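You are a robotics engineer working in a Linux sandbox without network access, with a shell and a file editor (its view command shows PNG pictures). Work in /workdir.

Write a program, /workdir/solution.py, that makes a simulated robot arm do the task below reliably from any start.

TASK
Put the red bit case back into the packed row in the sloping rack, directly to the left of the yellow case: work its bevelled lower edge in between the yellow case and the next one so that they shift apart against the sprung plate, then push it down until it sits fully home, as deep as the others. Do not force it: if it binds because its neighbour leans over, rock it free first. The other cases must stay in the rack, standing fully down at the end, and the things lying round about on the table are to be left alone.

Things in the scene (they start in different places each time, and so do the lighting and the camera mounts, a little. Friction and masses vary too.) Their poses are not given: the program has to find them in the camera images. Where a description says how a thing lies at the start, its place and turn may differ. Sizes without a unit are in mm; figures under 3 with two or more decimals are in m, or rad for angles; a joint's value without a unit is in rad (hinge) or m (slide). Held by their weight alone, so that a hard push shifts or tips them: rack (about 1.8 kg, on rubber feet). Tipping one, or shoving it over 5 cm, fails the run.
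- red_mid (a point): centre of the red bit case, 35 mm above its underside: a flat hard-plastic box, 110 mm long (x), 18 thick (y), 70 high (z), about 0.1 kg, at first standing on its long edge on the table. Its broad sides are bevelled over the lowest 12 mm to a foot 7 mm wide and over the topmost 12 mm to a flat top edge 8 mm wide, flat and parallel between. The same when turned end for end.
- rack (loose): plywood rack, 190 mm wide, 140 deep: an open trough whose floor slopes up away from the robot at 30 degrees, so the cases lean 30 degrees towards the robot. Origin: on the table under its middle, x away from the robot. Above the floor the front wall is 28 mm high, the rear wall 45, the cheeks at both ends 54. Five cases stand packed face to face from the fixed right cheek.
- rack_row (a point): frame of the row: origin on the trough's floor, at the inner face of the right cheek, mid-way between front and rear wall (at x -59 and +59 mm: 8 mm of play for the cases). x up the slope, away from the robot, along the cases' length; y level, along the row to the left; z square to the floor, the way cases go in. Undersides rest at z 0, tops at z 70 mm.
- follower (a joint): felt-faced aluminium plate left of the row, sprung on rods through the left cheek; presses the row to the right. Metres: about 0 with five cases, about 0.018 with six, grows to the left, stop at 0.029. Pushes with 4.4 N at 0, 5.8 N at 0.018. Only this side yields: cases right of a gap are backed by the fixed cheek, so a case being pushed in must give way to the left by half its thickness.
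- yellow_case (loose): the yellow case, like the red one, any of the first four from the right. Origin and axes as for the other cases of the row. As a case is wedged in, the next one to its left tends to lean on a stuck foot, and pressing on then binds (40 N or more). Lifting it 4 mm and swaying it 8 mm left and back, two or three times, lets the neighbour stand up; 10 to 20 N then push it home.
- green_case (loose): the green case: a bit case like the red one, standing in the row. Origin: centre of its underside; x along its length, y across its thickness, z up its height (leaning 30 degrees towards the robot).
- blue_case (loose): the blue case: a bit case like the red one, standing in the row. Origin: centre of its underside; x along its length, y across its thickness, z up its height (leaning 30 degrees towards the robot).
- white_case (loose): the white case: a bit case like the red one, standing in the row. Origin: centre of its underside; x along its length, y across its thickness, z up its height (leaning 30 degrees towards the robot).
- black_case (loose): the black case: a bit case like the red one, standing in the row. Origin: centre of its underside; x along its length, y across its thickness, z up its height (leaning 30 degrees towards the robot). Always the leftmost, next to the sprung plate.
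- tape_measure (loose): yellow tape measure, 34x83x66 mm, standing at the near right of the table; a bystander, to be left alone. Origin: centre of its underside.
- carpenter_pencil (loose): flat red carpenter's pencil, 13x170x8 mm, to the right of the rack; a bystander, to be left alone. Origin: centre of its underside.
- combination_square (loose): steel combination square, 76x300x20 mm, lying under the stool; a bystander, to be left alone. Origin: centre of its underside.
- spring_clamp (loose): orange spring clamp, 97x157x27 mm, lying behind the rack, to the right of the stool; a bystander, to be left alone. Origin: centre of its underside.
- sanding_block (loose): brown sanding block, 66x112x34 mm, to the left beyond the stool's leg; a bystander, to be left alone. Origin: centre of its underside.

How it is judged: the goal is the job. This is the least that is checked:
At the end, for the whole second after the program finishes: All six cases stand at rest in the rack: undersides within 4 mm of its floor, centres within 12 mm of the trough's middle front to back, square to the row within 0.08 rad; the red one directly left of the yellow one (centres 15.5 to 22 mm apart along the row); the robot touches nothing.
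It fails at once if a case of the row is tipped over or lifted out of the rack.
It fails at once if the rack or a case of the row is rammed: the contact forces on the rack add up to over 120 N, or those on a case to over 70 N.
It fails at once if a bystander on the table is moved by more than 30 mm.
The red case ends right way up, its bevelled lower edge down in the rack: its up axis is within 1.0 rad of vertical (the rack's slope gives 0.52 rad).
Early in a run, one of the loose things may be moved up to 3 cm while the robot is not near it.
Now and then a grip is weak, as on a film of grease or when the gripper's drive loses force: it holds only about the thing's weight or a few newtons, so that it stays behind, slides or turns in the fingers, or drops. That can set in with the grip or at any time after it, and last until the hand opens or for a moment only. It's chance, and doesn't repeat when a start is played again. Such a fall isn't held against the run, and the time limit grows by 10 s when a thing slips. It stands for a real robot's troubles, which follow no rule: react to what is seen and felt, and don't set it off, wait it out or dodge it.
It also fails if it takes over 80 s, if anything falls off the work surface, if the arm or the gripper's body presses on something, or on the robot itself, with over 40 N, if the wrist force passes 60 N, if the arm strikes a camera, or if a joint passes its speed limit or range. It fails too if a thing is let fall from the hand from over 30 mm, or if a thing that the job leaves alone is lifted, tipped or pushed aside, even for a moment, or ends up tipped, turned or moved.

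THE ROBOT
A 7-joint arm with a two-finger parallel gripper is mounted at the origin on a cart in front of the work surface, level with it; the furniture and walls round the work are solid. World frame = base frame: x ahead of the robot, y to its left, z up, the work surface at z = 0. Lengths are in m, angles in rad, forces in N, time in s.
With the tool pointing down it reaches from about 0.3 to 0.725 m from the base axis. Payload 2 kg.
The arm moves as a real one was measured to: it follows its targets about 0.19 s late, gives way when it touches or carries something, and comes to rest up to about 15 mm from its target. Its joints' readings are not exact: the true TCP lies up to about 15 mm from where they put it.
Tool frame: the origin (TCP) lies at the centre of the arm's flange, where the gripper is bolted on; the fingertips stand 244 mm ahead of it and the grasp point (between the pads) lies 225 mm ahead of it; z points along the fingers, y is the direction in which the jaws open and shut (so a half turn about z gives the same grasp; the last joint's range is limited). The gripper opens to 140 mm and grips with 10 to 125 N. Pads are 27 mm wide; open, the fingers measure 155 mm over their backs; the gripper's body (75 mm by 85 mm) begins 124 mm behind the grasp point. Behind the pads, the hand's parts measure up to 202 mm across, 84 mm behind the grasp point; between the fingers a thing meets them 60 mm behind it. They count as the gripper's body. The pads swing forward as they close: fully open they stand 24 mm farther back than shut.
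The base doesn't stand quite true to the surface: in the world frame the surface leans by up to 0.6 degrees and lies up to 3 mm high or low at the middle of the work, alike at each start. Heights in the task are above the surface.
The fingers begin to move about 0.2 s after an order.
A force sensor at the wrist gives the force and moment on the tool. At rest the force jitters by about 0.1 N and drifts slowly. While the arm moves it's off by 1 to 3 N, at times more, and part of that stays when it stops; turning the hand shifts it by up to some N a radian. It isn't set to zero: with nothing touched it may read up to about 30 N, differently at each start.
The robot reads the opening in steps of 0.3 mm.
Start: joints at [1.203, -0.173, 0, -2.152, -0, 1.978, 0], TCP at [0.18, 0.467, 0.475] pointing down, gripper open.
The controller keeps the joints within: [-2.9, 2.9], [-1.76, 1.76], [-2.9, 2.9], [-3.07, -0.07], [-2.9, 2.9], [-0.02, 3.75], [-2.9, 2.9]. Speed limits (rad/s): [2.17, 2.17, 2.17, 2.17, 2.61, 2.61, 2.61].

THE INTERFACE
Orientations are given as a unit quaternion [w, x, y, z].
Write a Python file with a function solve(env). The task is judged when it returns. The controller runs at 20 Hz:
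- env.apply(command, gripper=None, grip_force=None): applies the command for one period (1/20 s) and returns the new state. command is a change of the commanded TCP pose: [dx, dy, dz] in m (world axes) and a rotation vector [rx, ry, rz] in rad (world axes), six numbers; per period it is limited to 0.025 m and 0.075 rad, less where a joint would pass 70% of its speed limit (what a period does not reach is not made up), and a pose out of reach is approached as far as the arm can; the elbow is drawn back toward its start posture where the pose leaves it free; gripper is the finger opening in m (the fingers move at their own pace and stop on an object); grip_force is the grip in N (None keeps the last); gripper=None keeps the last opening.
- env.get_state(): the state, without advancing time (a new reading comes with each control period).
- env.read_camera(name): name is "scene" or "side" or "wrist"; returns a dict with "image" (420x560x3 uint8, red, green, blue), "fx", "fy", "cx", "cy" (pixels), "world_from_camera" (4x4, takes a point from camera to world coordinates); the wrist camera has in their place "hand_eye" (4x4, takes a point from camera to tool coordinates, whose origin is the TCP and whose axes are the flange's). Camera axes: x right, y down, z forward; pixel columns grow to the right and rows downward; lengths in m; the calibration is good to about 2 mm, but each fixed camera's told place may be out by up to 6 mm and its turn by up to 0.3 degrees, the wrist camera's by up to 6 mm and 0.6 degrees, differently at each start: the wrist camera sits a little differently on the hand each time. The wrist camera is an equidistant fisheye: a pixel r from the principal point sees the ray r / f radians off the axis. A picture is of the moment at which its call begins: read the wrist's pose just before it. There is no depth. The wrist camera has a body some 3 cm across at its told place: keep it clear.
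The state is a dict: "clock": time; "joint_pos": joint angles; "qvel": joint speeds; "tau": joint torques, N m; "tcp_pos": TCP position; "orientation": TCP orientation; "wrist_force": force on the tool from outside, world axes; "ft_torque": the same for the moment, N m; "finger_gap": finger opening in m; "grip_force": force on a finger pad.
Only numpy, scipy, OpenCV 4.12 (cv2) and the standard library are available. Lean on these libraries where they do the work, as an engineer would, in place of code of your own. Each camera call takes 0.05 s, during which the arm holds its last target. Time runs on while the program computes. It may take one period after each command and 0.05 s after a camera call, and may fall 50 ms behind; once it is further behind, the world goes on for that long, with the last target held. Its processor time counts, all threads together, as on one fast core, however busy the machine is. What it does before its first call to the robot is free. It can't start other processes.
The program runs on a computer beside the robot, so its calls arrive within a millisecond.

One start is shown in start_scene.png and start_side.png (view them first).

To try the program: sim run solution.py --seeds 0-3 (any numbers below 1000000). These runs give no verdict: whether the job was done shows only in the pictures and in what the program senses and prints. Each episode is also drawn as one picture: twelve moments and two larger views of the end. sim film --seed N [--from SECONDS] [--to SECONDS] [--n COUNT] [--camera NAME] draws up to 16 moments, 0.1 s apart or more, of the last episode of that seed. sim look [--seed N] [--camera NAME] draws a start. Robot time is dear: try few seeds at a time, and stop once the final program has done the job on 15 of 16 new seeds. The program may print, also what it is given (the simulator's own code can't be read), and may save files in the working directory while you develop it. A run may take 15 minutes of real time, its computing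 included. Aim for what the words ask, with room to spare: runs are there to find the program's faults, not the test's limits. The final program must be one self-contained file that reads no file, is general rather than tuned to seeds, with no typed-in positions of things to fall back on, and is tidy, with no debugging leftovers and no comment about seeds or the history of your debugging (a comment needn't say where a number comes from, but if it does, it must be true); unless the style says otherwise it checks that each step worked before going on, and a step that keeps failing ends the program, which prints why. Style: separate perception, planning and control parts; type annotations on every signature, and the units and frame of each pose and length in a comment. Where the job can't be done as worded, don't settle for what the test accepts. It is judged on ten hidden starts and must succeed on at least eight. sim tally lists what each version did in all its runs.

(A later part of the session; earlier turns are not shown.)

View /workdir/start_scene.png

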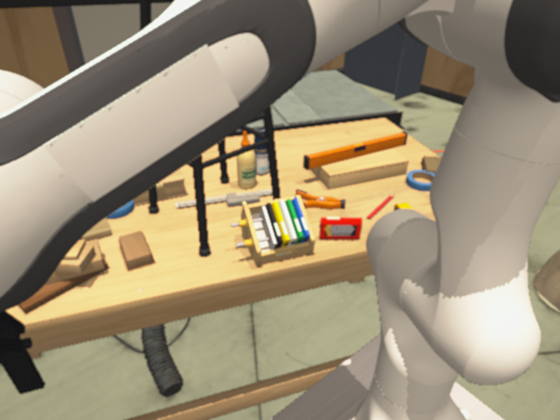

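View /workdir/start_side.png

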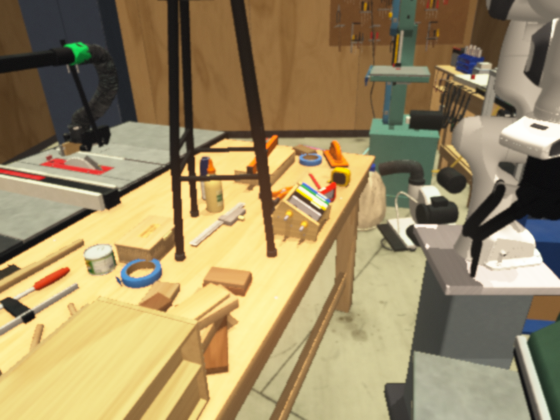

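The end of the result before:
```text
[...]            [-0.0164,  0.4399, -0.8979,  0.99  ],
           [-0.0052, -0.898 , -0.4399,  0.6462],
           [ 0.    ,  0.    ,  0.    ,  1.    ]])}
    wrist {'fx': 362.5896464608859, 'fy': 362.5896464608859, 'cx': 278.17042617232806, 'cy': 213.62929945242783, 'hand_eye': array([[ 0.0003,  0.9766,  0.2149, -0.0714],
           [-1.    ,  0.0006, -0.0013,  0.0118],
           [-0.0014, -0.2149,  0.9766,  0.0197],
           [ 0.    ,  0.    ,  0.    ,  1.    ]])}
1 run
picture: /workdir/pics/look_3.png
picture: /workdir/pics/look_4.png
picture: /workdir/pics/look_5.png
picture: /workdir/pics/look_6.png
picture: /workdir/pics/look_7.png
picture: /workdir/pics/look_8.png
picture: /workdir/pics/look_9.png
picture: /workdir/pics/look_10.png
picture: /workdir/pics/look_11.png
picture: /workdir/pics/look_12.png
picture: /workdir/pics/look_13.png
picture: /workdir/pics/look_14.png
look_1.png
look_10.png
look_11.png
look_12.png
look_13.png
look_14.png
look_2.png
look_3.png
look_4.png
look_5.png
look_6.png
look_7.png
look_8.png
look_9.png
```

```bash
cd /workdir; python3 -c "
import cv2,numpy as np
t=[cv2.resize(cv2.imread(f'pics/look_{i}.png')[130:300,180:460],None,fx=2,fy=2,interpolation=cv2.INTER_CUBIC) for i in range(3,15)]
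cv2.imwrite('d/m.png',np.vstack([np.hstack(t[i:i+3]) for i in range(0,12,3)]))"; ls pics
```

View /workdir/d/m.png

```text
look_1.png
look_10.png
look_11.png
look_12.png
look_13.png
look_14.png
look_2.png
look_3.png
look_4.png
look_5.png
look_6.png
look_7.png
look_8.png
look_9.png
```

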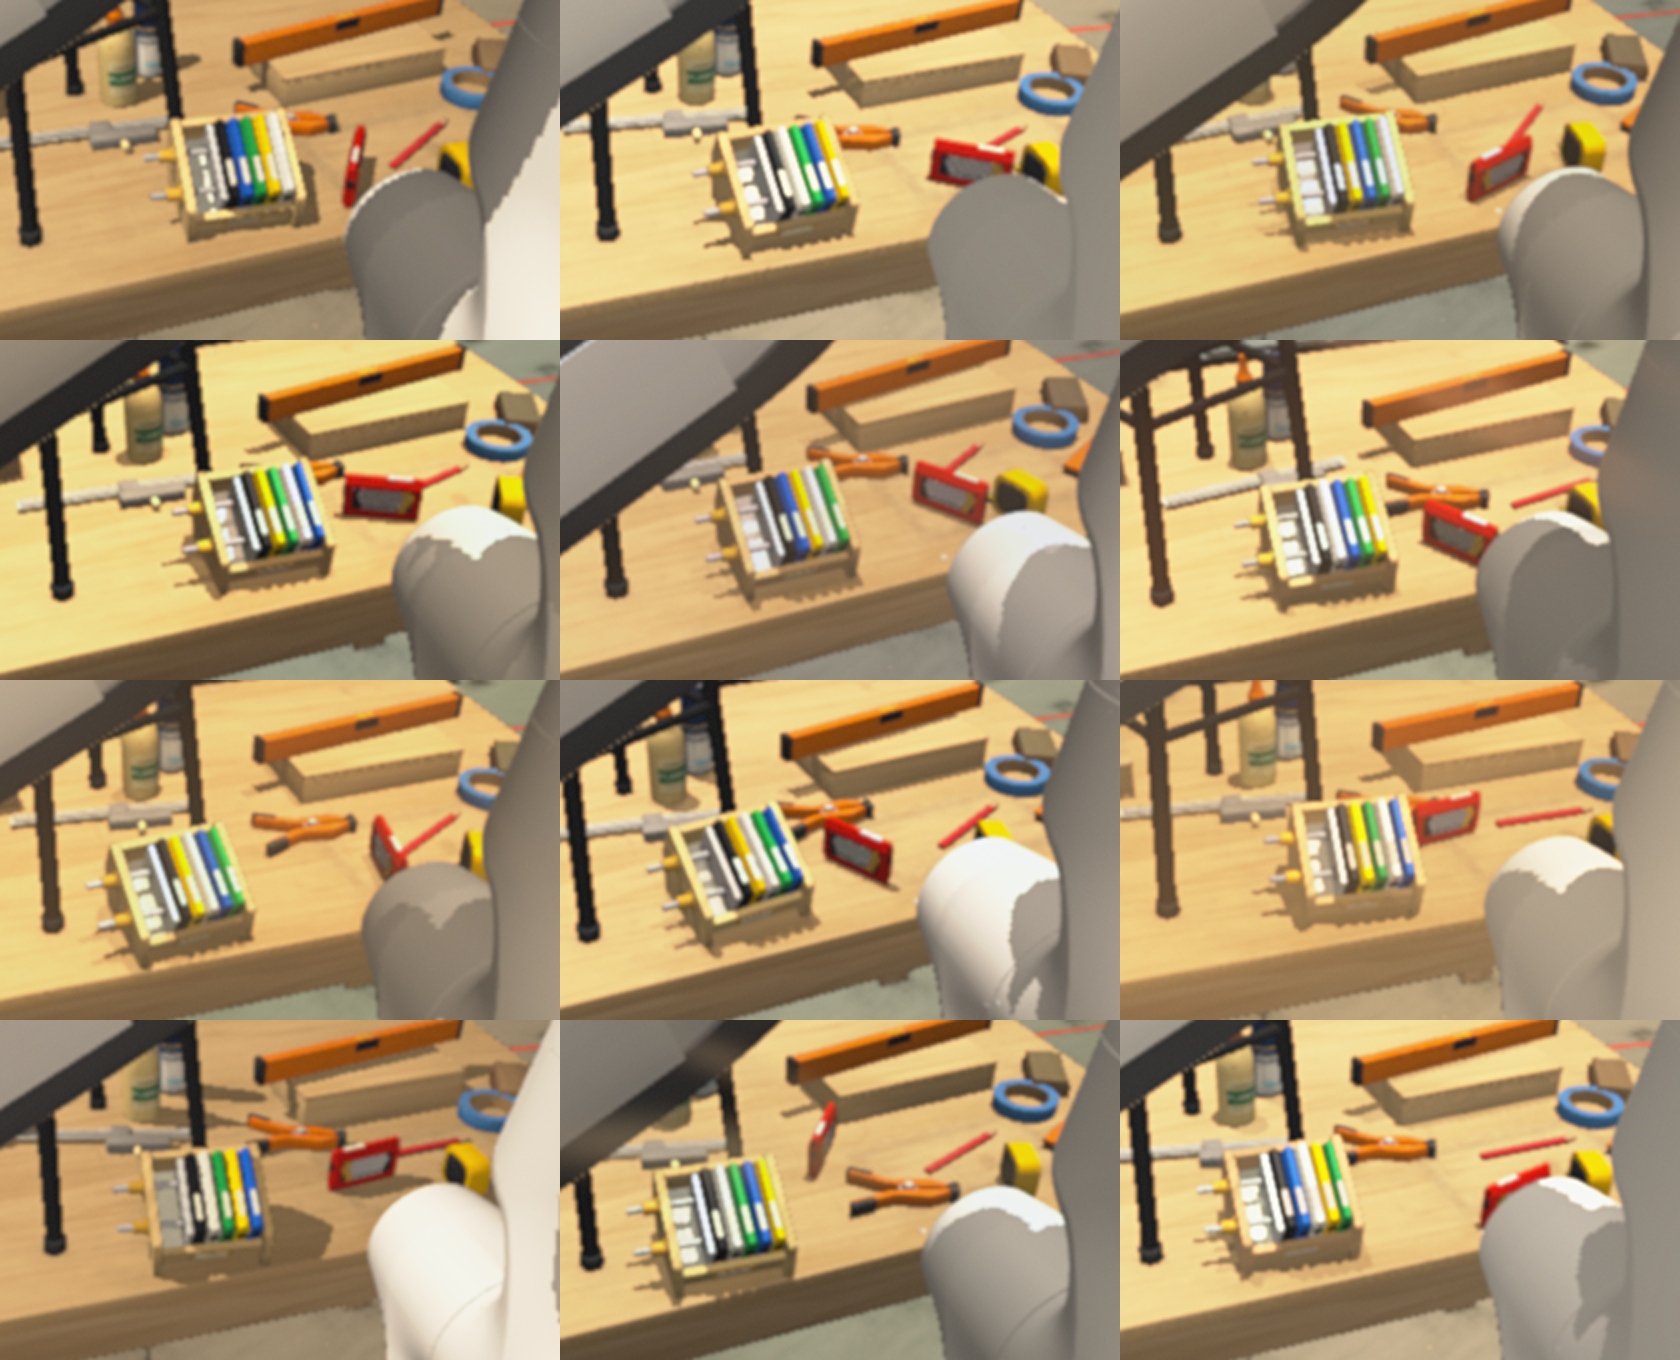

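```bash
cd /workdir; cat > d/g.py <<'E'
import numpy as np
np.set_printoptions(precision=3,suppress=True)
S=(417.53,279.09,210.83,np.array([[-0.6561,-0.4329,0.6182,-0.1621],[-0.7545,0.3951,-0.5241,0.3732],[-0.0173,-0.8102,-0.5858,0.7073]]))
D=(399.17,285.87,203.22,np.array([[-0.9999,-0.0025,0.017,0.5165],[-0.0164,0.4399,-0.8979,0.99],[-0.0052,-0.898,-0.4399,0.6462]]))
def ray(C,u,v): return C[3][:,3],C[3][:,:3]@np.array([(u-C[1])/C[0],(v-C[2])/C[0],1])
def pl(C,u,v,z=0):
    o,d=ray(C,u,v);return o+d*(z-o[2])/d[2]
def ply(C,u,v,y):
    o,d=ray(C,u,v);return o+d*(y-o[1])/d[1]
for n,p in dict(leg1=(205,254),leg2=(277,197),leg3=(153,212),leg4=(224,183),red=(341,238),tape=(403,215),edge=(200,285),edge2=(360,250)).items(): print(n,pl(S,*p))
print('rack',pl(S,285,222,.1))
for n,p in dict(leg1=(271,256),leg3=(180,260),leg4=(194,216),red=(330,200)).items(): print(n,pl(D,*p))
print(pl(D,310,200,.1))
for y in (0.05,0,-0.03): print(ply(D,240,0,y))
E
python3 d/g.py; sim look --seed 0 --camera side;sim look --seed 0 --camera scene; sim look --seed 12 --camera side
```

```text
leg1 [0.57  0.002 0.   ]
leg2 [ 0.643 -0.302  0.   ]
leg3 [0.827 0.015 0.   ]
leg4 [ 0.818 -0.229  0.   ]
red [ 0.382 -0.3    0.   ]
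tape [ 0.333 -0.505  0.   ]
edge [0.486 0.07  0.   ]
edge2 [ 0.317 -0.3    0.   ]
rack [ 0.435 -0.151  0.1  ]
leg1 [0.579 0.019 0.   ]
leg3 [0.838 0.042 0.   ]
leg4 [ 0.858 -0.227  0.   ]
red [ 0.377 -0.357  0.   ]
[ 0.462 -0.148  0.1  ]
[0.628 0.05  0.661]
[0.634 0.    0.662]
[ 0.638 -0.03   0.662]
picture: /workdir/pics/look_15.png
picture: /workdir/pics/look_16.png
picture: /workdir/pics/look_17.png
```

```bash
cd /workdir; cat > p1.py <<'E'
import numpy as np, pickle, cv2
from scipy.spatial.transform import Rotation as R
np.set_printoptions(precision=4,suppress=True)
def rot(s): q=s['orientation']; return R.from_quat([q[1],q[2],q[3],q[0]])
def down(yaw,tilt=0): return R.from_euler('z',yaw)*R.from_euler('y',-tilt)*R.from_euler('x',np.pi)
def solve(env):
    s=env.get_state(); C={'p':s['tcp_pos'].copy(),'r':rot(s)}; log=[]; pics=[]
    def step(p,r,g=None):
        s=env.apply(np.r_[p-C['p'],(r*C['r'].inv()).as_rotvec()],gripper=g); C['p']=p.copy();C['r']=r
        log.append((p.copy(),r.as_quat(),s)); return s
    def move(p,r,T,g=None):
        p0,r0=C['p'].copy(),C['r']; rv=(r*r0.inv()).as_rotvec(); n=int(T*20); p=np.array(p)
        for i in range(1,n+1):
            u=i/n;u=u*u*(3-2*u); step(p0+(p-p0)*u,R.from_rotvec(rv*u)*r0,g)
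    def hold(n,g=None):
        for i in range(n): step(C['p'],C['r'],g)
    def snap(names=('wrist',)):
        for n in names:
            s=env.get_state(); pics.append((n,s,env.read_camera(n)))
        print(s['clock'],s['joint_pos'],s['tcp_pos']-C['p'],(rot(s)*C['r'].inv()).as_rotvec(),s['wrist_force'])
    snap(('scene','side','wrist'))
    move([0.38,0.15,0.5],down(0.4),1.8); move([0.42,-0.25,0.52],down(0),1.8); hold(15); snap(('scene','side','wrist'))
    move([0.41,-0.32,0.40],down(0),1.2,0.05); hold(15); snap()
    move([0.34,-0.15,0.47],down(0,0.26),1.5); hold(15); snap(('scene','side','wrist'))
    move([0.35,-0.15,0.43],down(0,0.26),1.0,0.018); hold(15); snap()
    p=C['p'].copy()
    for ax in (1,0,2):
        for d in (0.008,-0.008,0):
            q=p.copy();q[ax]+=d; move(q,C['r'],0.8); hold(6)
    hold(15,0.0); snap()
    move([0.29,-0.15,0.45],down(0,0.45),1.2); hold(15); snap(('scene','side','wrist'))
    pickle.dump((log,pics),open('d/p1.pkl','wb'))
E
sim run p1.py --seeds 0; python3 -c "
import pickle,cv2,numpy as np
l,p=pickle.load(open('d/p1.pkl','rb'))
t=[c['image'][...,::-1] for n,s,c in p[3:]]
while len(t)%3:t.append(t[0]*0)
cv2.imwrite('d/m.png',np.vstack([np.hstack(t[i:i+3]) for i in range(0,len(t),3)]))"
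```

View /workdir/d/m.png

```text
seed 0: ran (24.95 s)
  peaks (forces smoothed over 0.04 s; joint_speed as a share of its limit): {'wrist_N': 1.21, 'joint_speed': 0.28}
  printed:
    0.1 [ 1.203  -0.1742 -0.0002 -2.151  -0.      1.9786  0.    ] [ 0. -0. -0.] [ 0. -0. -0.] [  7.265   13.8538 -23.3786]
    4.6 [-0.072  -0.2611 -0.4154 -2.1079 -0.1235  1.8766 -0.4336] [-0.0014  0.0025 -0.0017] [-0.0167 -0.0034 -0.0051] [  9.8775  11.8017 -23.6419]
    6.6 [-0.37   -0.0465 -0.2843 -2.2007 -0.0377  2.1427 -0.6289] [0.0016 0.0013 0.0009] [-0.007   0.0217 -0.0044] [  9.7479  11.6476 -23.644 ]
    9.0 [-0.386  -0.6198 -0.0432 -2.6114  0.0831  2.2064 -0.4837] [ 0.0035 -0.0046  0.0008] [-0.0085  0.0254  0.0165] [  9.516   11.5852 -22.7678]
    10.8 [-0.376  -0.564  -0.0432 -2.6758  0.0938  2.3336 -0.4837] [-0.0004 -0.0038  0.002 ] [-0.0089  0.0189  0.0102] [  9.7924  11.5765 -22.8776]
    21.5 [-0.3676 -0.5548 -0.0436 -2.6866  0.097   2.3572 -0.4736] [ 0.0012 -0.0014 -0.0041] [-0.0065  0.0152  0.0046] [  9.9751  11.823  -22.8254]
    23.6 [-0.3676 -0.8107 -0.1122 -2.8273  0.1479  2.3962 -0.5483] [ 0.0057 -0.0004  0.0014] [-0.0012  0.0278 -0.0024] [  9.5885  11.5343 -22.108 ]
seed 0 drawn, picture: /workdir/pics/film_2_0.png
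1 run
```

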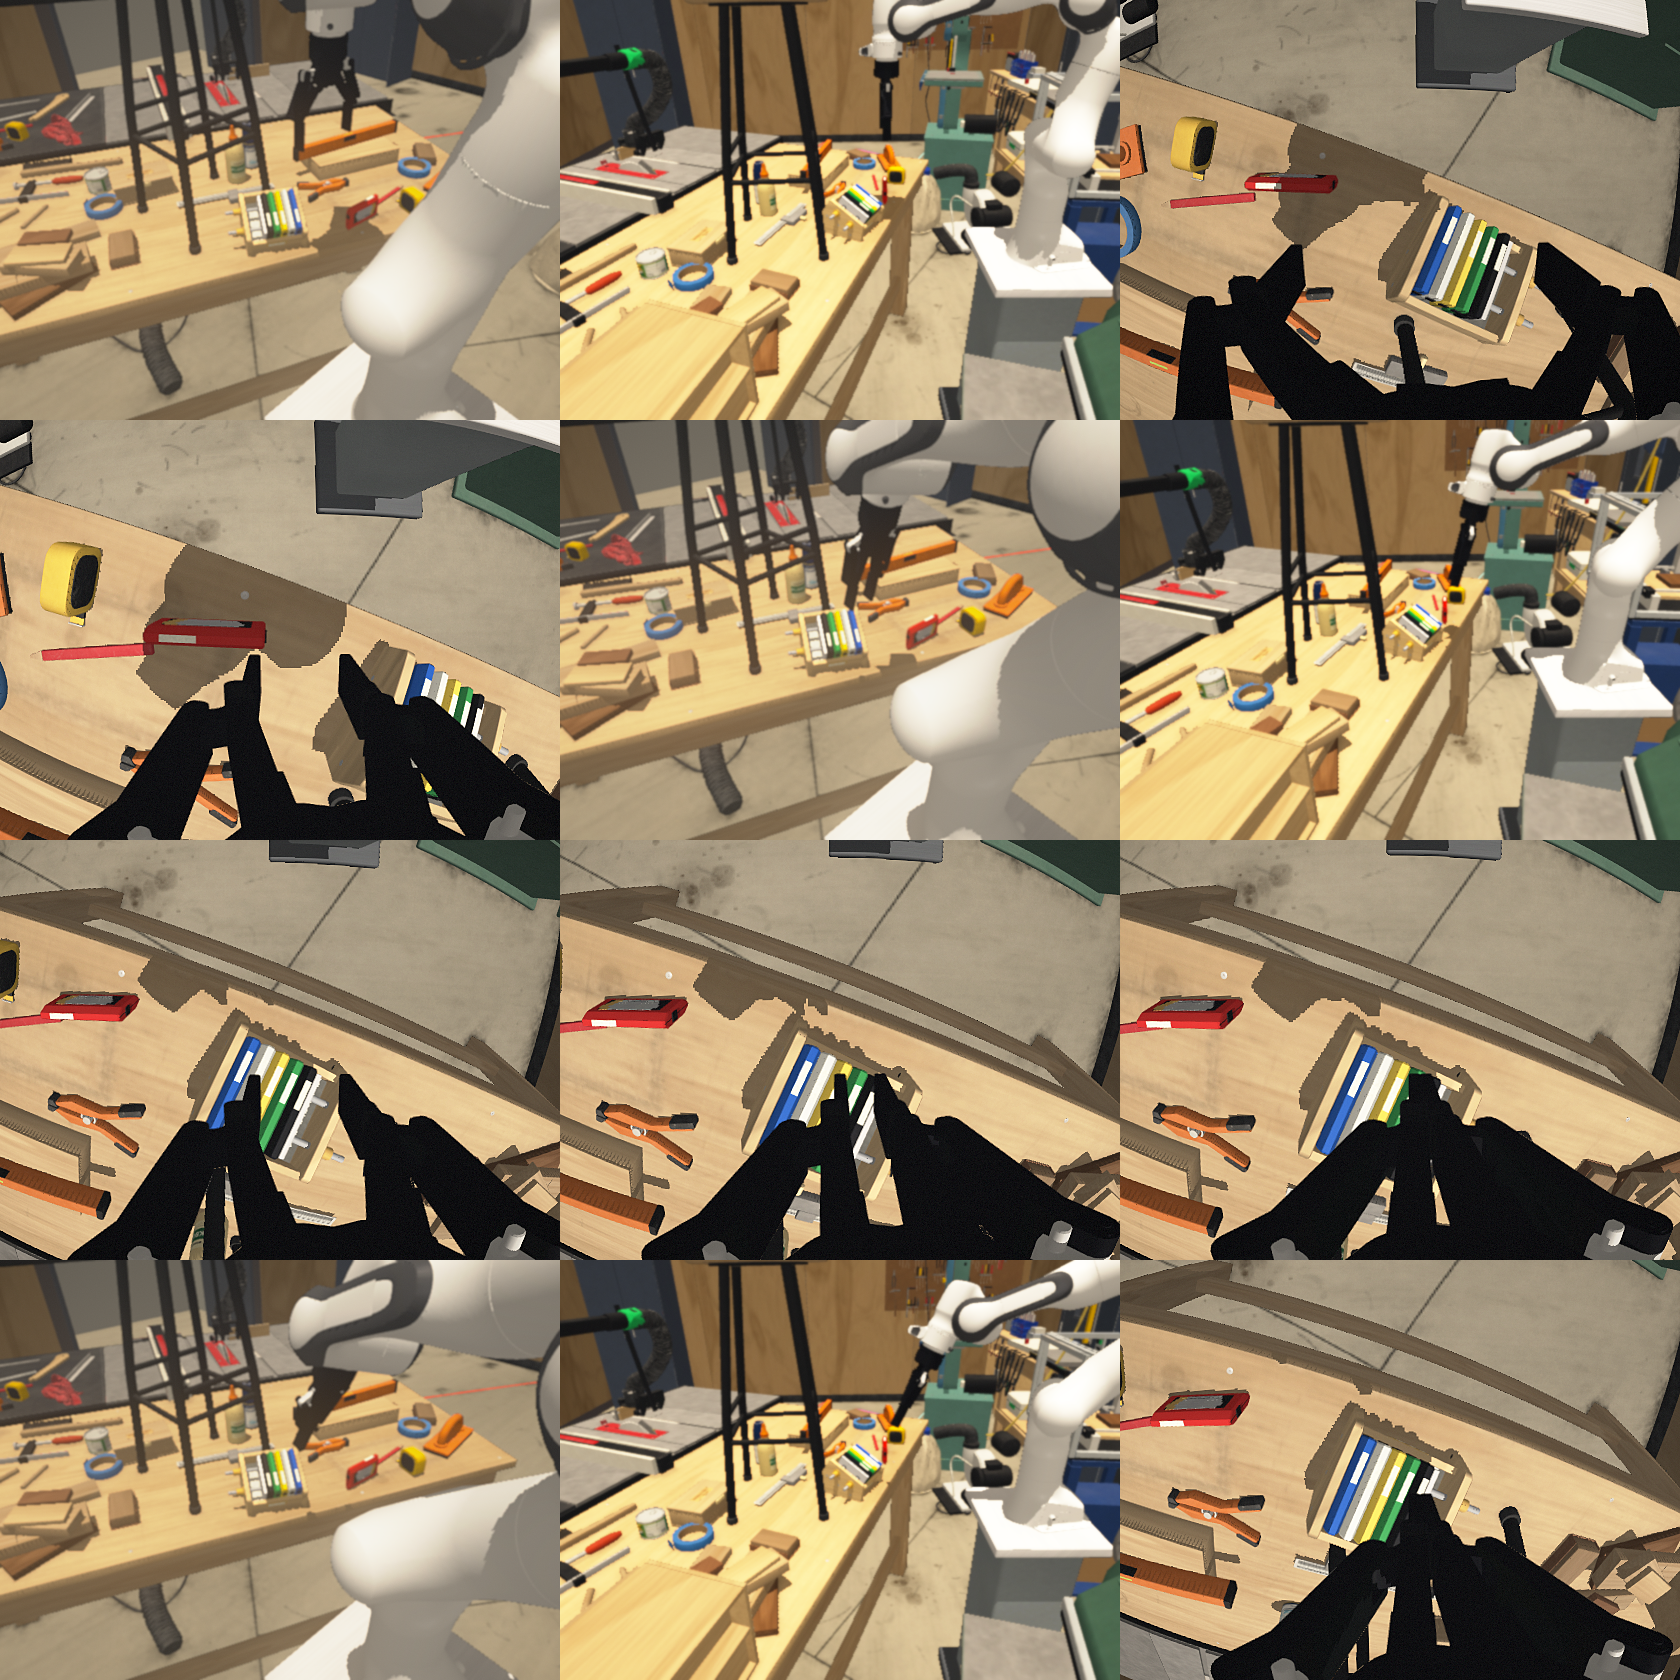

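```bash
cd /workdir; python3 -c "
import pickle,cv2,numpy as np
from scipy.spatial.transform import Rotation as R
np.set_printoptions(precision=1,suppress=True,linewidth=200)
l,p=pickle.load(open('d/p1.pkl','rb'))
w=[c['image'][...,::-1] for n,s,c in p if n=='wrist']
z=lambda im,x,y:cv2.resize(im[y:y+160,x:x+200],None,fx=4,fy=4,interpolation=cv2.INTER_CUBIC)
cv2.imwrite('d/m.png',np.vstack([np.hstack([z(w[1],250,190),z(w[2],100,130)]),np.hstack([z(w[5],170,180),z(w[3],0,90)])]))
for i,(pp,q,s) in enumerate(l):
  if i%2==0 and 150<i<400:
    o=s['orientation'];r=R.from_quat([*o[1:],o[0]]);rc=R.from_quat(q)
    print(round(s['clock'],2),(pp+rc.apply([0,0,.27]))*1e3,(s['tcp_pos']+r.apply([0,0,.27]))*1e3,(r*rc.inv()).as_rotvec()*1e3,s['wrist_force'],(s['joint_pos']-l[210][2]['joint_pos'])*1e3)
"
```

View /workdir/d/m.png

```text
8.0 [ 409.5 -154.8  206.6] [ 411.4 -179.1  197. ] [-4.1 61.8 19.1] [  8.5  11.7 -22.7] [ -23.2   49.3  -23.2  132.1  -29.8 -133.3  -28.5]
8.1 [ 409.4 -150.6  208.8] [ 410.2 -168.3  202.4] [-5.4 51.2 18.9] [  9.7  12.5 -22.1] [ -17.3    8.   -11.5  107.4  -21.  -133.1  -15.3]
8.2 [ 409.4 -150.   209.1] [ 408.9 -160.8  206.4] [-6.8 39.  18.5] [  8.7  12.6 -22.3] [ -12.8  -23.7   -3.7   88.5  -15.1 -132.8   -5.7]
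8.3 [ 409.4 -150.   209.1] [ 407.6 -157.1  208.5] [-8.  30.8 17.9] [  9.7  11.9 -22.4] [ -10.7  -44.1   -0.3   75.8  -12.4 -132.1   -0.9]
8.4 [ 409.4 -150.   209.1] [ 406.6 -156.1  209.1] [-8.6 26.8 17.1] [  9.2  11.5 -22.2] [ -10.4  -53.6   -0.    68.8  -11.5 -130.6   -0. ]
8.5 [ 409.4 -150.   209.1] [ 406.3 -155.8  208.7] [-8.7 25.7 16.8] [  9.6  11.6 -22.7] [ -10.4  -55.8   -0.    65.9  -11.1 -128.9   -0. ]
8.6 [ 409.4 -150.   209.1] [ 406.2 -155.8  208.3] [-8.6 25.6 16.7] [  9.6  11.5 -22.8] [ -10.4  -55.8   -0.    64.8  -10.9 -127.7   -0. ]
8.7 [ 409.4 -150.   209.1] [ 406.2 -155.7  208.2] [-8.5 25.6 16.6] [  9.7  11.6 -22.8] [ -10.4  -55.8   -0.    64.5  -10.8 -127.4   -0. ]
8.8 [ 409.4 -150.   209.1] [ 406.2 -155.7  208.2] [-8.5 25.5 16.6] [  9.6  11.5 -22.7] [ -10.4  -55.8   -0.    64.4  -10.8 -127.3   -0. ]
8.9 [ 409.4 -150.   209.1] [ 406.3 -155.7  208.2] [-8.5 25.4 16.6] [  9.4  11.6 -22.8] [ -10.4  -55.8   -0.    64.4  -10.7 -127.2   -0. ]
9.15 [ 409.7 -150.   208. ] [ 406.3 -155.7  208.2] [-8.5 25.4 16.5] [  9.6  11.5 -22.7] [ -10.4  -55.8   -0.    64.4  -10.7 -127.2   -0. ]
9.25 [ 410.5 -150.   204.9] [ 406.4 -155.8  208.1] [-8.6 24.8 16.4] [  9.5  11.6 -22.4] [ -10.4  -55.8   -0.    63.9  -10.5 -126.1   -0. ]
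9.35 [ 411.6 -150.   200.4] [ 406.8 -155.9  207.3] [-9.1 23.  15.7] [ 10.1  11.5 -22.5] [ -10.4  -55.8   -0.    60.9  -10.  -121.2    0. ]
9.45 [ 412.9 -150.   195. ] [ 407.2 -156.1  205.1] [-9.9 20.3 14.5] [  9.6  11.7 -22.3] [ -10.4  -55.8   -0.    54.    -9.2 -111.5   -0. ]
9.55 [ 414.4 -150.   189.1] [ 407.6 -156.1  201.6] [-10.7  17.4  13.2] [  9.8  11.5 -22.9] [-10.1 -55.   -0.   44.   -8.1 -97.5   0. ]
9.65 [ 415.9 -150.   183.2] [ 408.4 -156.   196.7] [-11.2  15.3  12.2] [ 10.   10.6 -22.3] [ -9.  -50.8  -0.   33.2  -6.8 -80.2   0. ]
9.75 [ 417.3 -150.   177.7] [ 409.5 -155.8  190.9] [-11.3  14.2  11.6] [  9.5  11.  -22.8] [ -7.2 -42.9  -0.   23.   -5.2 -61.1  -0. ]
9.85 [ 418.4 -150.   173.2] [ 410.8 -155.7  184.9] [-11.1  14.2  11.1] [  9.7  11.7 -22.1] [ -5.2 -32.7  -0.   14.2  -3.7 -42.   -0. ]
9.95 [ 419.1 -150.   170.2] [ 412.1 -155.5  179.2] [-10.6  15.   10.7] [  9.3  11.8 -23. ] [ -3.3 -21.8  -0.    7.3  -2.2 -25.   -0. ]
10.05 [ 419.4 -150.   169.1] [ 413.1 -155.4  174.6] [-10.   16.2  10.4] [  9.3  12.4 -23.4] [ -1.8 -11.9  -0.    2.6  -1.1 -11.7  -0. ]
10.15 [ 419.4 -150.   169.1] [ 413.6 -155.4  171.4] [-9.4 17.7 10.3] [ 10.   12.5 -23.4] [-0.8 -4.6 -0.   0.3 -0.4 -3.6  0. ]
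10.25 [ 419.4 -150.   169.1] [ 413.9 -155.4  170. ] [-8.9 19.  10.3] [  9.3  11.7 -22.8] [-0.4 -0.8 -0.   0.  -0.1 -0.8 -0. ]
10.35 [ 419.4 -150.   169.1] [ 414.  -155.4  169.8] [-8.8 19.1 10.2] [  9.8  11.4 -22.8] [-0.4  0.  -0.   0.  -0.1 -0.2 -0. ]
10.45 [ 419.4 -150.   169.1] [ 414.  -155.4  169.8] [-8.9 19.  10.2] [  9.8  11.6 -22.9] [-0.4  0.  -0.  -0.  -0.1 -0.1 -0. ]
10.55 [ 419.4 -150.   169.1] [ 414.  -155.4  169.8] [-8.9 18.9 10.2] [  9.9  11.7 -22.7] [-0.4 -0.  -0.  -0.  -0.  -0.   0. ]
10.65 [ 419.4 -150.   169.1] [ 414.  -155.4  169.8] [-8.9 18.9 10.2] [  9.8  11.6 -22.6] [-0.4  0.  -0.  -0.  -0.  -0.  -0. ]
10.75 [ 419.4 -150.   169.1] [ 414.  -155.4  169.8] [-8.9 18.9 10.2] [  9.6  11.7 -22.8] [-0.4  0.  -0.   0.  -0.  -0.  -0. ]
10.9 [ 419.4 -149.9  169.1] [ 414.  -155.4  169.8] [-8.9 18.9 10.2] [  9.9  11.6 -22.6] [-0.4  0.  -0.   0.  -0.   0.  -0. ]
11.0 [ 419.4 -149.3  169.1] [ 414.  -155.4  169.8] [-8.9 18.9 10.2] [ 10.   11.6 -23. ] [-0.3  0.  -0.  -0.  -0.  -0.  -0. ]
11.1 [ 419.4 -148.1  169.1] [ 414.1 -155.2  169.8] [-8.9 18.9 10.6] [  9.7  11.1 -22.8] [0. 0. 0. 0. 0. 0. 0.]
11.2 [ 419.4 -146.7  169.1] [ 414.3 -154.7  169.9] [-8.8 18.9 11.5] [  9.4  11.7 -23.1] [ 0.7 -0.   0.5 -0.   0.4 -0.  -0. ]
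11.3 [ 419.4 -145.3  169.1] [ 414.7 -153.8  169.9] [-8.9 18.9 13.2] [  9.1  11.1 -22.7] [ 1.6  0.   2.   0.   1.2 -0.  -0. ]
11.4 [ 419.4 -143.9  169.1] [ 415.1 -152.6  169.9] [-9.  19.  14.8] [  9.4  11.3 -22.9] [ 2.7  0.   4.  -0.   2.1 -0.   0.9]
11.5 [ 419.4 -142.7  169.1] [ 415.5 -151.3  169.7] [-9.  19.5 15.5] [  9.4  11.6 -23.8] [ 4.1  0.   6.3 -0.3  2.7  0.   3.2]
11.6 [ 419.4 -142.1  169.1] [ 415.7 -150.   169.5] [-9.  20.2 15.9] [  9.3  11.7 -22.8] [ 5.5  0.   8.3 -0.8  3.   0.   5.9]
11.7 [ 419.4 -142.   169.1] [ 415.8 -149.   169.2] [-8.9 20.8 16.1] [  9.5  11.5 -22.9] [ 6.8  0.   9.7 -1.2  3.2  0.   8.2]
11.8 [ 419.4 -142.   169.1] [ 415.9 -148.4  169.1] [-8.7 21.1 16.1] [  9.9  11.7 -22.7] [ 7.7 -0.  10.2 -1.5  3.2 -0.   9.5]
11.9 [ 419.4 -142.   169.1] [ 415.9 -148.3  169. ] [-8.6 21.2 16. ] [  9.9  11.6 -23. ] [ 8.   0.  10.2 -1.5  3.2 -0.   9.9]
12.0 [ 419.4 -142.2  169.1] [ 415.9 -148.3  169. ] [-8.5 21.2 15.9] [  9.8  11.6 -22.9] [ 8.   0.  10.2 -1.5  3.2 -0.  10. ]
12.1 [ 419.4 -143.5  169.1] [ 415.9 -148.3  169. ] [-8.5 21.2 15.8] [  9.8  11.5 -23.1] [ 8.  -0.  10.2 -1.5  3.2 -0.  10.1]
12.2 [ 419.4 -145.7  169.1] [ 415.9 -148.3  169. ] [-8.5 21.2 15.8] [  9.9  11.6 -22.8] [ 8.   0.  10.2 -1.5  3.2 -0.  10.1]
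12.3 [ 419.4 -148.5  169.1] [ 416.1 -148.4  169.1] [-8.7 20.8 15.8] [  9.6  11.8 -23.1] [ 8.   0.  10.2 -1.5  3.2  0.4 10.1]
12.4 [ 419.4 -151.5  169.1] [ 416.3 -148.7  169.3] [-8.8 19.8 15.1] [  9.3  12.1 -23. ] [ 8.  -0.   9.5 -1.5  3.1  1.4 10.1]
12.5 [ 419.4 -154.3  169.1] [ 416.3 -149.8  169.5] [-7.6 18.2 12.2] [  9.9  12.2 -22.7] [ 8.  -0.   6.2 -1.5  3.2  2.5 10.1]
12.6 [ 419.4 -156.5  169.1] [ 416.1 -151.4  169.7] [-5.4 16.2  7.7] [ 10.2  12.2 -22.5] [ 8.   0.   1.  -1.5  3.2  3.6 10.1]
12.7 [ 419.4 -157.8  169.1] [ 415.9 -152.9  169.8] [-3.2 14.5  3.2] [  9.6  11.2 -22.8] [ 8.   0.2 -4.2 -1.5  3.2  4.7 10.1]
12.8 [ 419.4 -158.   169.1] [ 415.8 -154.1  169.7] [-1.5 13.4 -0.1] [  9.7  12.  -22.7] [ 8.   0.9 -8.  -1.5  3.2  5.8 10. ]
12.9 [ 419.4 -158.   169.1] [ 415.7 -154.7  169.4] [-0.6 13.2 -1.8] [  9.8  11.7 -22.8] [ 8.   1.8 -9.9 -1.5  3.2  6.5 10.1]
13.0 [ 419.4 -158.   169.1] [ 415.7 -154.8  169.2] [-0.4 13.3 -2.1] [ 10.   11.5 -22.8] [  8.    2.3 -10.1  -1.5   3.2   6.9  10.1]
13.1 [ 419.4 -157.9  169.1] [ 415.7 -154.8  169.2] [-0.4 13.5 -2.1] [ 10.   11.7 -22.9] [  8.    2.6 -10.1  -1.5   3.2   7.   10.1]
13.2 [ 419.4 -157.3  169.1] [ 415.7 -154.8  169.1] [-0.4 13.5 -2.1] [ 10.   11.7 -22.5] [  8.    2.6 -10.1  -1.5   3.2   7.   10.1]
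13.3 [ 419.4 -156.1  169.1] [ 415.7 -154.8  169.1] [-0.4 13.5 -2.1] [  9.9  11.4 -23. ] [  8.    2.6 -10.2  -1.5   3.2   7.   10.1]
13.4 [ 419.4 -154.7  169.1] [ 415.7 -154.8  169.1] [-0.4 13.5 -2.1] [  9.8  11.6 -22.7] [  8.    2.6 -10.1  -1.5   3.2   7.   10. ]
13.5 [ 419.4 -153.3  169.1] [ 415.7 -154.8  169.1] [-0.4 13.5 -2.1] [  9.9  11.5 -22.7] [  8.    2.6 -10.1  -1.5   3.2   7.   10.1]
13.6 [ 419.4 -151.9  169.1] [ 415.7 -154.8  169.1] [-0.4 13.5 -2. ] [  9.7  11.5 -22.7] [  8.    2.6 -10.1  -1.5   3.2   7.   10. ]
13.7 [ 419.4 -150.7  169.1] [ 415.8 -154.6  169.1] [-0.8 13.6 -1.3] [  9.9  11.4 -22.7] [ 8.   2.6 -9.2 -1.5  3.2  7.  10.1]
13.8 [ 419.4 -150.1  169.1] [ 416.  -154.   169.1] [-1.8 14.   0.3] [  9.7  11.2 -22.5] [ 8.   2.6 -7.3 -1.5  3.2  7.  10.1]
13.9 [ 419.4 -150.   169.1] [ 416.2 -153.5  169.1] [-2.8 14.4  2. ] [  9.5  11.7 -22.5] [ 8.   2.6 -5.3 -1.5  3.2  7.  10.1]
14.0 [ 419.4 -150.   169.1] [ 416.3 -153.2  169.1] [-3.4 14.6  3. ] [  9.6  12.  -22.4] [ 8.   2.6 -4.1 -1.5  3.2  7.  10.1]
14.1 [ 419.4 -150.   169.1] [ 416.3 -153.1  169.1] [-3.6 14.7  3.3] [  9.4  11.9 -22.4] [ 8.   2.6 -3.8 -1.5  3.2  7.  10.1]
14.2 [ 419.5 -150.   169.1] [ 416.3 -153.1  169.1] [-3.6 14.7  3.3] [  9.7  11.9 -22.7] [ 8.   2.6 -3.8 -1.5  3.2  7.  10.1]
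14.3 [ 420.2 -150.   169.1] [ 416.3 -153.1  169.1] [-3.6 14.7  3.3] [  9.6  11.9 -22.6] [ 8.   2.6 -3.8 -1.5  3.2  7.  10. ]
14.4 [ 421.3 -150.   169.1] [ 416.3 -153.1  169.1] [-3.6 14.7  3.3] [  9.7  11.7 -22.8] [ 8.   2.6 -3.8 -1.5  3.2  7.  10.1]
14.5 [ 422.7 -150.   169.1] [ 416.4 -153.   169.1] [-3.7 14.7  3.5] [  9.5  12.  -22.6] [ 8.   2.6 -3.5 -1.5  3.2  7.  10.1]
14.6 [ 424.2 -150.   169.1] [ 416.5 -152.8  169.1] [-4.1 14.8  4.2] [  9.5  12.  -22.6] [ 8.   2.6 -2.8 -1.5  3.2  7.1 10. ]
14.7 [ 425.6 -150.   169.1] [ 416.9 -152.8  169.1] [-5.  14.3  4.9] [  9.6  11.7 -22.8] [ 8.   3.1 -1.7 -1.5  3.2  8.4 10.1]
14.8 [ 426.7 -150.   169.1] [ 417.5 -152.8  168.9] [-6.2 13.6  5.5] [  9.5  11.6 -22.7] [ 8.   4.6 -0.7 -1.5  3.2 10.9 10.1]
14.9 [ 427.3 -150.   169.1] [ 418.1 -152.9  168.4] [-7.1 13.4  6.1] [  9.4  11.4 -22.9] [ 8.   6.8  0.4 -1.5  3.1 13.7 10.1]
15.0 [ 427.4 -150.   169.1] [ 418.6 -152.9  167.8] [-7.6 13.6  6.4] [  9.4  11.5 -23.1] [ 8.   9.1  1.1 -1.5  3.2 16.  10.1]
15.1 [ 427.4 -150.   169.1] [ 418.8 -153.   167.4] [-7.8 14.   6.6] [  9.6  11.9 -22.6] [ 8.  10.9  1.4 -1.1  3.2 17.  10.1]
15.2 [ 427.4 -150.   169.1] [ 419.  -153.   167.2] [-7.7 14.3  6.6] [  9.3  11.3 -22.7] [ 8.  11.9  1.5 -0.5  3.2 17.2 10.1]
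15.3 [ 427.2 -150.   169.1] [ 419.1 -153.1  167.2] [-7.7 14.3  6.6] [  9.5  11.5 -22.7] [ 8.  12.2  1.5 -0.2  3.2 17.2 10. ]
15.4 [ 425.9 -150.   169.1] [ 419.1 -153.1  167.3] [-7.8 14.3  6.6] [  9.4  11.5 -22.7] [ 8.  12.2  1.5 -0.1  3.2 17.2 10.1]
15.5 [ 423.7 -150.   169.1] [ 419.1 -153.1  167.3] [-7.8 14.3  6.6] [  9.6  11.3 -22.8] [ 8.  12.3  1.5 -0.1  3.2 17.2 10.1]
15.6 [ 420.9 -150.   169.1] [ 419.1 -153.1  167.3] [-7.8 14.3  6.6] [  9.4  11.1 -22.5] [ 8.  12.3  1.5 -0.1  3.2 17.2 10. ]
15.7 [ 417.9 -150.   169.1] [ 419.1 -153.1  167.3] [-7.8 14.3  6.6] [  9.3  11.4 -22.6] [ 8.  12.2  1.5 -0.1  3.2 17.2 10. ]
15.8 [ 415.1 -150.   169.1] [ 419.1 -153.1  167.3] [-7.8 14.3  6.6] [  9.4  11.5 -22.8] [ 8.  12.3  1.5 -0.1  3.2 17.2 10.1]
15.9 [ 412.9 -150.   169.1] [ 419.1 -153.1  167.3] [-7.8 14.2  6.6] [  9.7  11.4 -22.8] [ 8.  12.2  1.5 -0.1  3.2 17.2 10. ]
16.0 [ 411.6 -150.   169.1] [ 418.7 -152.9  167.2] [-7.6 14.2  6.5] [  9.7  11.6 -22.5] [ 8.  10.8  1.3 -1.5  3.2 17.2 10.1]
16.1 [ 411.4 -150.   169.1] [ 417.8 -152.8  167. ] [-7.3 13.7  5.9] [  9.9  11.7 -22.6] [ 8.   7.4  0.6 -4.6  3.2 17.2 10.1]
16.2 [ 411.4 -150.   169.1] [ 417.  -152.6  167.1] [-7.1 12.8  5.4] [  9.5  11.3 -23.2] [ 8.   3.6 -0.2 -7.6  3.2 17.2 10.1]
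16.3 [ 411.4 -150.   169.1] [ 416.6 -152.4  167.3] [-7.2 11.9  5.2] [  9.6  11.3 -22.8] [ 8.   0.8 -0.4 -9.5  3.2 17.2 10.1]
16.4 [ 411.5 -150.   169.1] [ 416.4 -152.3  167.4] [-7.4 11.4  5.2] [  9.1  11.4 -22.6] [  8.   -0.7  -0.4 -10.5   3.2  17.2  10.1]
16.5 [ 412.2 -150.   169.1] [ 416.3 -152.3  167.5] [-7.5 11.1  5.2] [  9.5  11.7 -22.8] [  8.   -1.2  -0.4 -10.8   3.2  17.2  10.1]
16.6 [ 413.3 -150.   169.1] [ 416.3 -152.3  167.5] [-7.5 11.1  5.2] [  9.5  11.5 -22.5] [  8.   -1.3  -0.4 -10.8   3.2  17.2  10.1]
16.7 [ 414.7 -150.   169.1] [ 416.3 -152.3  167.5] [-7.5 11.1  5.2] [  9.5  11.7 -22.8] [  8.   -1.2  -0.4 -10.8   3.2  17.2  10.1]
16.8 [ 416.2 -150.   169.1] [ 416.3 -152.3  167.5] [-7.5 11.1  5.2] [  9.6  11.7 -22.6] [  8.   -1.3  -0.4 -10.8   3.2  17.2  10.1]
16.9 [ 417.6 -150.   169.1] [ 416.3 -152.3  167.5] [-7.5 11.1  5.2] [  9.6  11.8 -22.6] [  8.   -1.2  -0.4 -10.8   3.1  17.2  10. ]
17.0 [ 418.7 -150.   169.1] [ 416.3 -152.3  167.5] [-7.5 11.1  5.2] [  9.5  11.6 -22.6] [  8.   -1.3  -0.4 -10.8   3.2  17.2  10.1]
17.1 [ 419.3 -150.   169.1] [ 416.3 -152.3  167.5] [-7.5 11.1  5.2] [  9.7  11.8 -22.7] [  8.   -1.3  -0.4 -10.8   3.2  17.2  10.1]
17.2 [ 419.4 -150.   169.1] [ 416.3 -152.3  167.5] [-7.5 11.1  5.2] [  9.6  11.5 -22.6] [  8.   -1.3  -0.4 -10.8   3.2  17.2  10.1]
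17.3 [ 419.4 -150.   169.1] [ 416.3 -152.3  167.5] [-7.5 11.2  5.2] [  9.4  11.5 -22.7] [  8.   -1.2  -0.4 -10.8   3.1  17.2  10.1]
17.4 [ 419.4 -150.   169.1] [ 416.3 -152.3  167.5] [-7.5 11.1  5.2] [  9.2  11.6 -22.5] [  8.   -1.2  -0.4 -10.8   3.2  17.2  10.1]
17.5 [ 419.4 -150.   169.2] [ 416.3 -152.3  167.5] [-7.5 11.1  5.2] [  9.4  11.5 -22.7] [  8.   -1.3  -0.4 -10.8   3.2  17.2  10.1]
17.6 [ 419.4 -150.   169.8] [ 416.3 -152.3  167.5] [-7.5 11.1  5.2] [  9.5  11.4 -22.8] [  8.   -1.2  -0.4 -10.8   3.2  17.2  10.1]
17.7 [ 419.4 -150.   170.9] [ 416.3 -152.3  167.5] [-7.5 11.1  5.2] [  9.6  11.6 -22.8] [  8.   -1.2  -0.4 -10.8   3.2  17.2  10.1]
17.8 [ 419.4 -150.   172.3] [ 416.4 -152.3  167.5] [-7.5 11.1  5.2] [  9.5  11.9 -22.7] [  8.   -1.3  -0.4 -10.8   3.2  17.2  10.1]
17.9 [ 419.4 -150.   173.8] [ 416.5 -152.3  167.7] [-7.6 10.9  5.2] [  9.5  11.9 -22.9] [  8.   -1.2  -0.4 -10.6   3.2  17.2  10.1]
18.0 [ 419.4 -150.   175.2] [ 417.  -152.6  168.3] [-8.1  9.8  5.2] [  9.4  12.  -22.7] [ 8.  -1.2 -0.4 -9.3  3.2 17.2 10.1]
18.1 [ 419.4 -150.   176.3] [ 417.9 -153.   169.5] [-8.9  7.8  5.1] [  9.5  11.5 -22.7] [ 8.  -1.3 -0.4 -7.2  3.2 17.2 10.1]
18.2 [ 419.4 -150.   177. ] [ 418.9 -153.5  170.7] [-9.8  5.7  5. ] [  9.4  11.1 -23.3] [ 8.  -1.3 -0.4 -4.9  3.2 17.2 10.1]
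18.3 [ 419.4 -150.   177.1] [ 419.7 -153.8  171.7] [-10.5   4.    5. ] [ 10.2  11.3 -22.7] [ 8.  -1.3 -0.4 -3.   3.2 17.2 10.1]
18.4 [ 419.4 -150.   177.1] [ 420.1 -154.   172.3] [-10.9   3.1   5. ] [  9.8  11.4 -22.7] [ 8.  -1.2 -0.4 -2.   3.2 17.2 10.1]
18.5 [ 419.4 -150.   177.1] [ 420.2 -154.1  172.4] [-11.    2.9   5. ] [  9.6  11.  -22.7] [ 8.  -1.2 -0.4 -1.8  3.2 17.2 10.1]
18.6 [ 419.4 -150.   176.9] [ 420.2 -154.1  172.4] [-11.    2.9   5. ] [  9.4  11.3 -22.5] [ 8.  -1.2 -0.4 -1.8  3.1 17.2 10.1]
18.7 [ 419.4 -150.   175.6] [ 420.2 -154.1  172.4] [-11.    2.9   5. ] [  9.8  11.2 -22.8] [ 8.  -1.2 -0.4 -1.8  3.2 17.2 10.1]
18.8 [ 419.4 -150.   173.4] [ 420.2 -154.1  172.4] [-11.    2.9   5. ] [  9.6  11.3 -23.1] [ 8.  -1.2 -0.4 -1.8  3.2 17.2 10.1]
18.9 [ 419.4 -150.   170.6] [ 420.2 -154.1  172.4] [-11.    2.9   5. ] [  9.6  11.2 -22.9] [ 8.  -1.2 -0.4 -1.8  3.1 17.2 10.1]
19.0 [ 419.4 -150.   167.6] [ 420.2 -154.1  172.4] [-11.    2.9   5. ] [  9.6  10.9 -22.6] [ 8.  -1.2 -0.4 -1.8  3.2 17.2 10.1]
19.1 [ 419.4 -150.   164.8] [ 419.8 -153.9  171.7] [-10.5   4.1   5. ] [  9.8  11.2 -22.4] [ 8.  -0.9 -0.4 -2.7  3.2 17.2 10.1]
19.2 [ 419.4 -150.   162.6] [ 418.4 -153.3  169.7] [-9.   7.8  5.1] [  9.2  11.5 -22.2] [ 8.   0.6 -0.4 -5.3  3.2 17.2 10. ]
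19.3 [ 419.4 -150.   161.3] [ 416.8 -152.6  167. ] [-7.  12.7  5.2] [  8.8  11.7 -22.9] [ 8.   3.  -0.4 -8.3  3.2 17.4 10.1]
19.4 [ 419.4 -150.   161.1] [ 416.  -152.3  164.7] [-6.1 15.4  4.9] [  9.2  11.1 -23.8] [  8.    5.7  -0.4 -11.2   3.2  20.2  10.1]
19.5 [ 419.4 -150.   161.1] [ 415.7 -152.3  163.3] [-5.7 16.7  4.7] [  9.6  11.7 -22.9] [  8.    8.   -0.4 -12.8   3.2  22.6  10.1]
19.6 [ 419.4 -150.   161.1] [ 415.6 -152.3  162.7] [-5.5 17.4  4.7] [ 10.1  11.9 -22.8] [  8.    9.1  -0.4 -13.1   3.2  23.4  10.1]
19.7 [ 419.4 -150.   161.2] [ 415.6 -152.3  162.7] [-5.6 17.4  4.7] [ 10.   11.8 -23. ] [  8.    9.2  -0.4 -13.1   3.2  23.6  10.1]
19.8 [ 419.4 -150.   161.8] [ 415.6 -152.3  162.7] [-5.6 17.3  4.6] [  9.9  12.2 -22.6] [  8.    9.2  -0.4 -13.1   3.2  23.6  10. ]
19.9 [ 419.4 -150.   162.9] [ 415.6 -152.3  162.7] [-5.6 17.3  4.6] [  9.7  11.9 -22.7] [  8.    9.2  -0.4 -13.1   3.2  23.6  10.1]
20.0 [ 419.4 -150.   164.3] [ 415.6 -152.3  162.7] [-5.6 17.3  4.6] [ 10.   11.9 -22.6] [  8.    9.3  -0.4 -13.1   3.2  23.6  10.1]
20.1 [ 419.4 -150.   165.8] [ 415.6 -152.3  162.7] [-5.6 17.3  4.6] [  9.7  11.8 -22.5] [  8.    9.2  -0.4 -13.1   3.2  23.6  10.1]
20.2 [ 419.4 -150.   167.2] [ 415.6 -152.3  162.7] [-5.6 17.3  4.6] [ 10.1  11.7 -22.5] [  8.    9.3  -0.4 -13.1   3.2  23.6  10.1]
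20.3 [ 419.4 -150.   168.3] [ 415.6 -152.3  162.7] [-5.6 17.3  4.6] [  9.9  11.8 -22.4] [  8.    9.2  -0.4 -13.1   3.1  23.6  10.1]
20.4 [ 419.4 -150.   169. ] [ 415.7 -152.3  162.8] [-5.7 17.1  4.6] [  9.7  11.8 -22.7] [  8.    9.2  -0.4 -12.9   3.2  23.6  10.1]
20.5 [ 419.4 -150.   169.1] [ 416.1 -152.5  163.3] [-6.  16.4  4.6] [ 10.   11.6 -22.9] [  8.    9.2  -0.4 -12.1   3.2  23.6  10.1]
```

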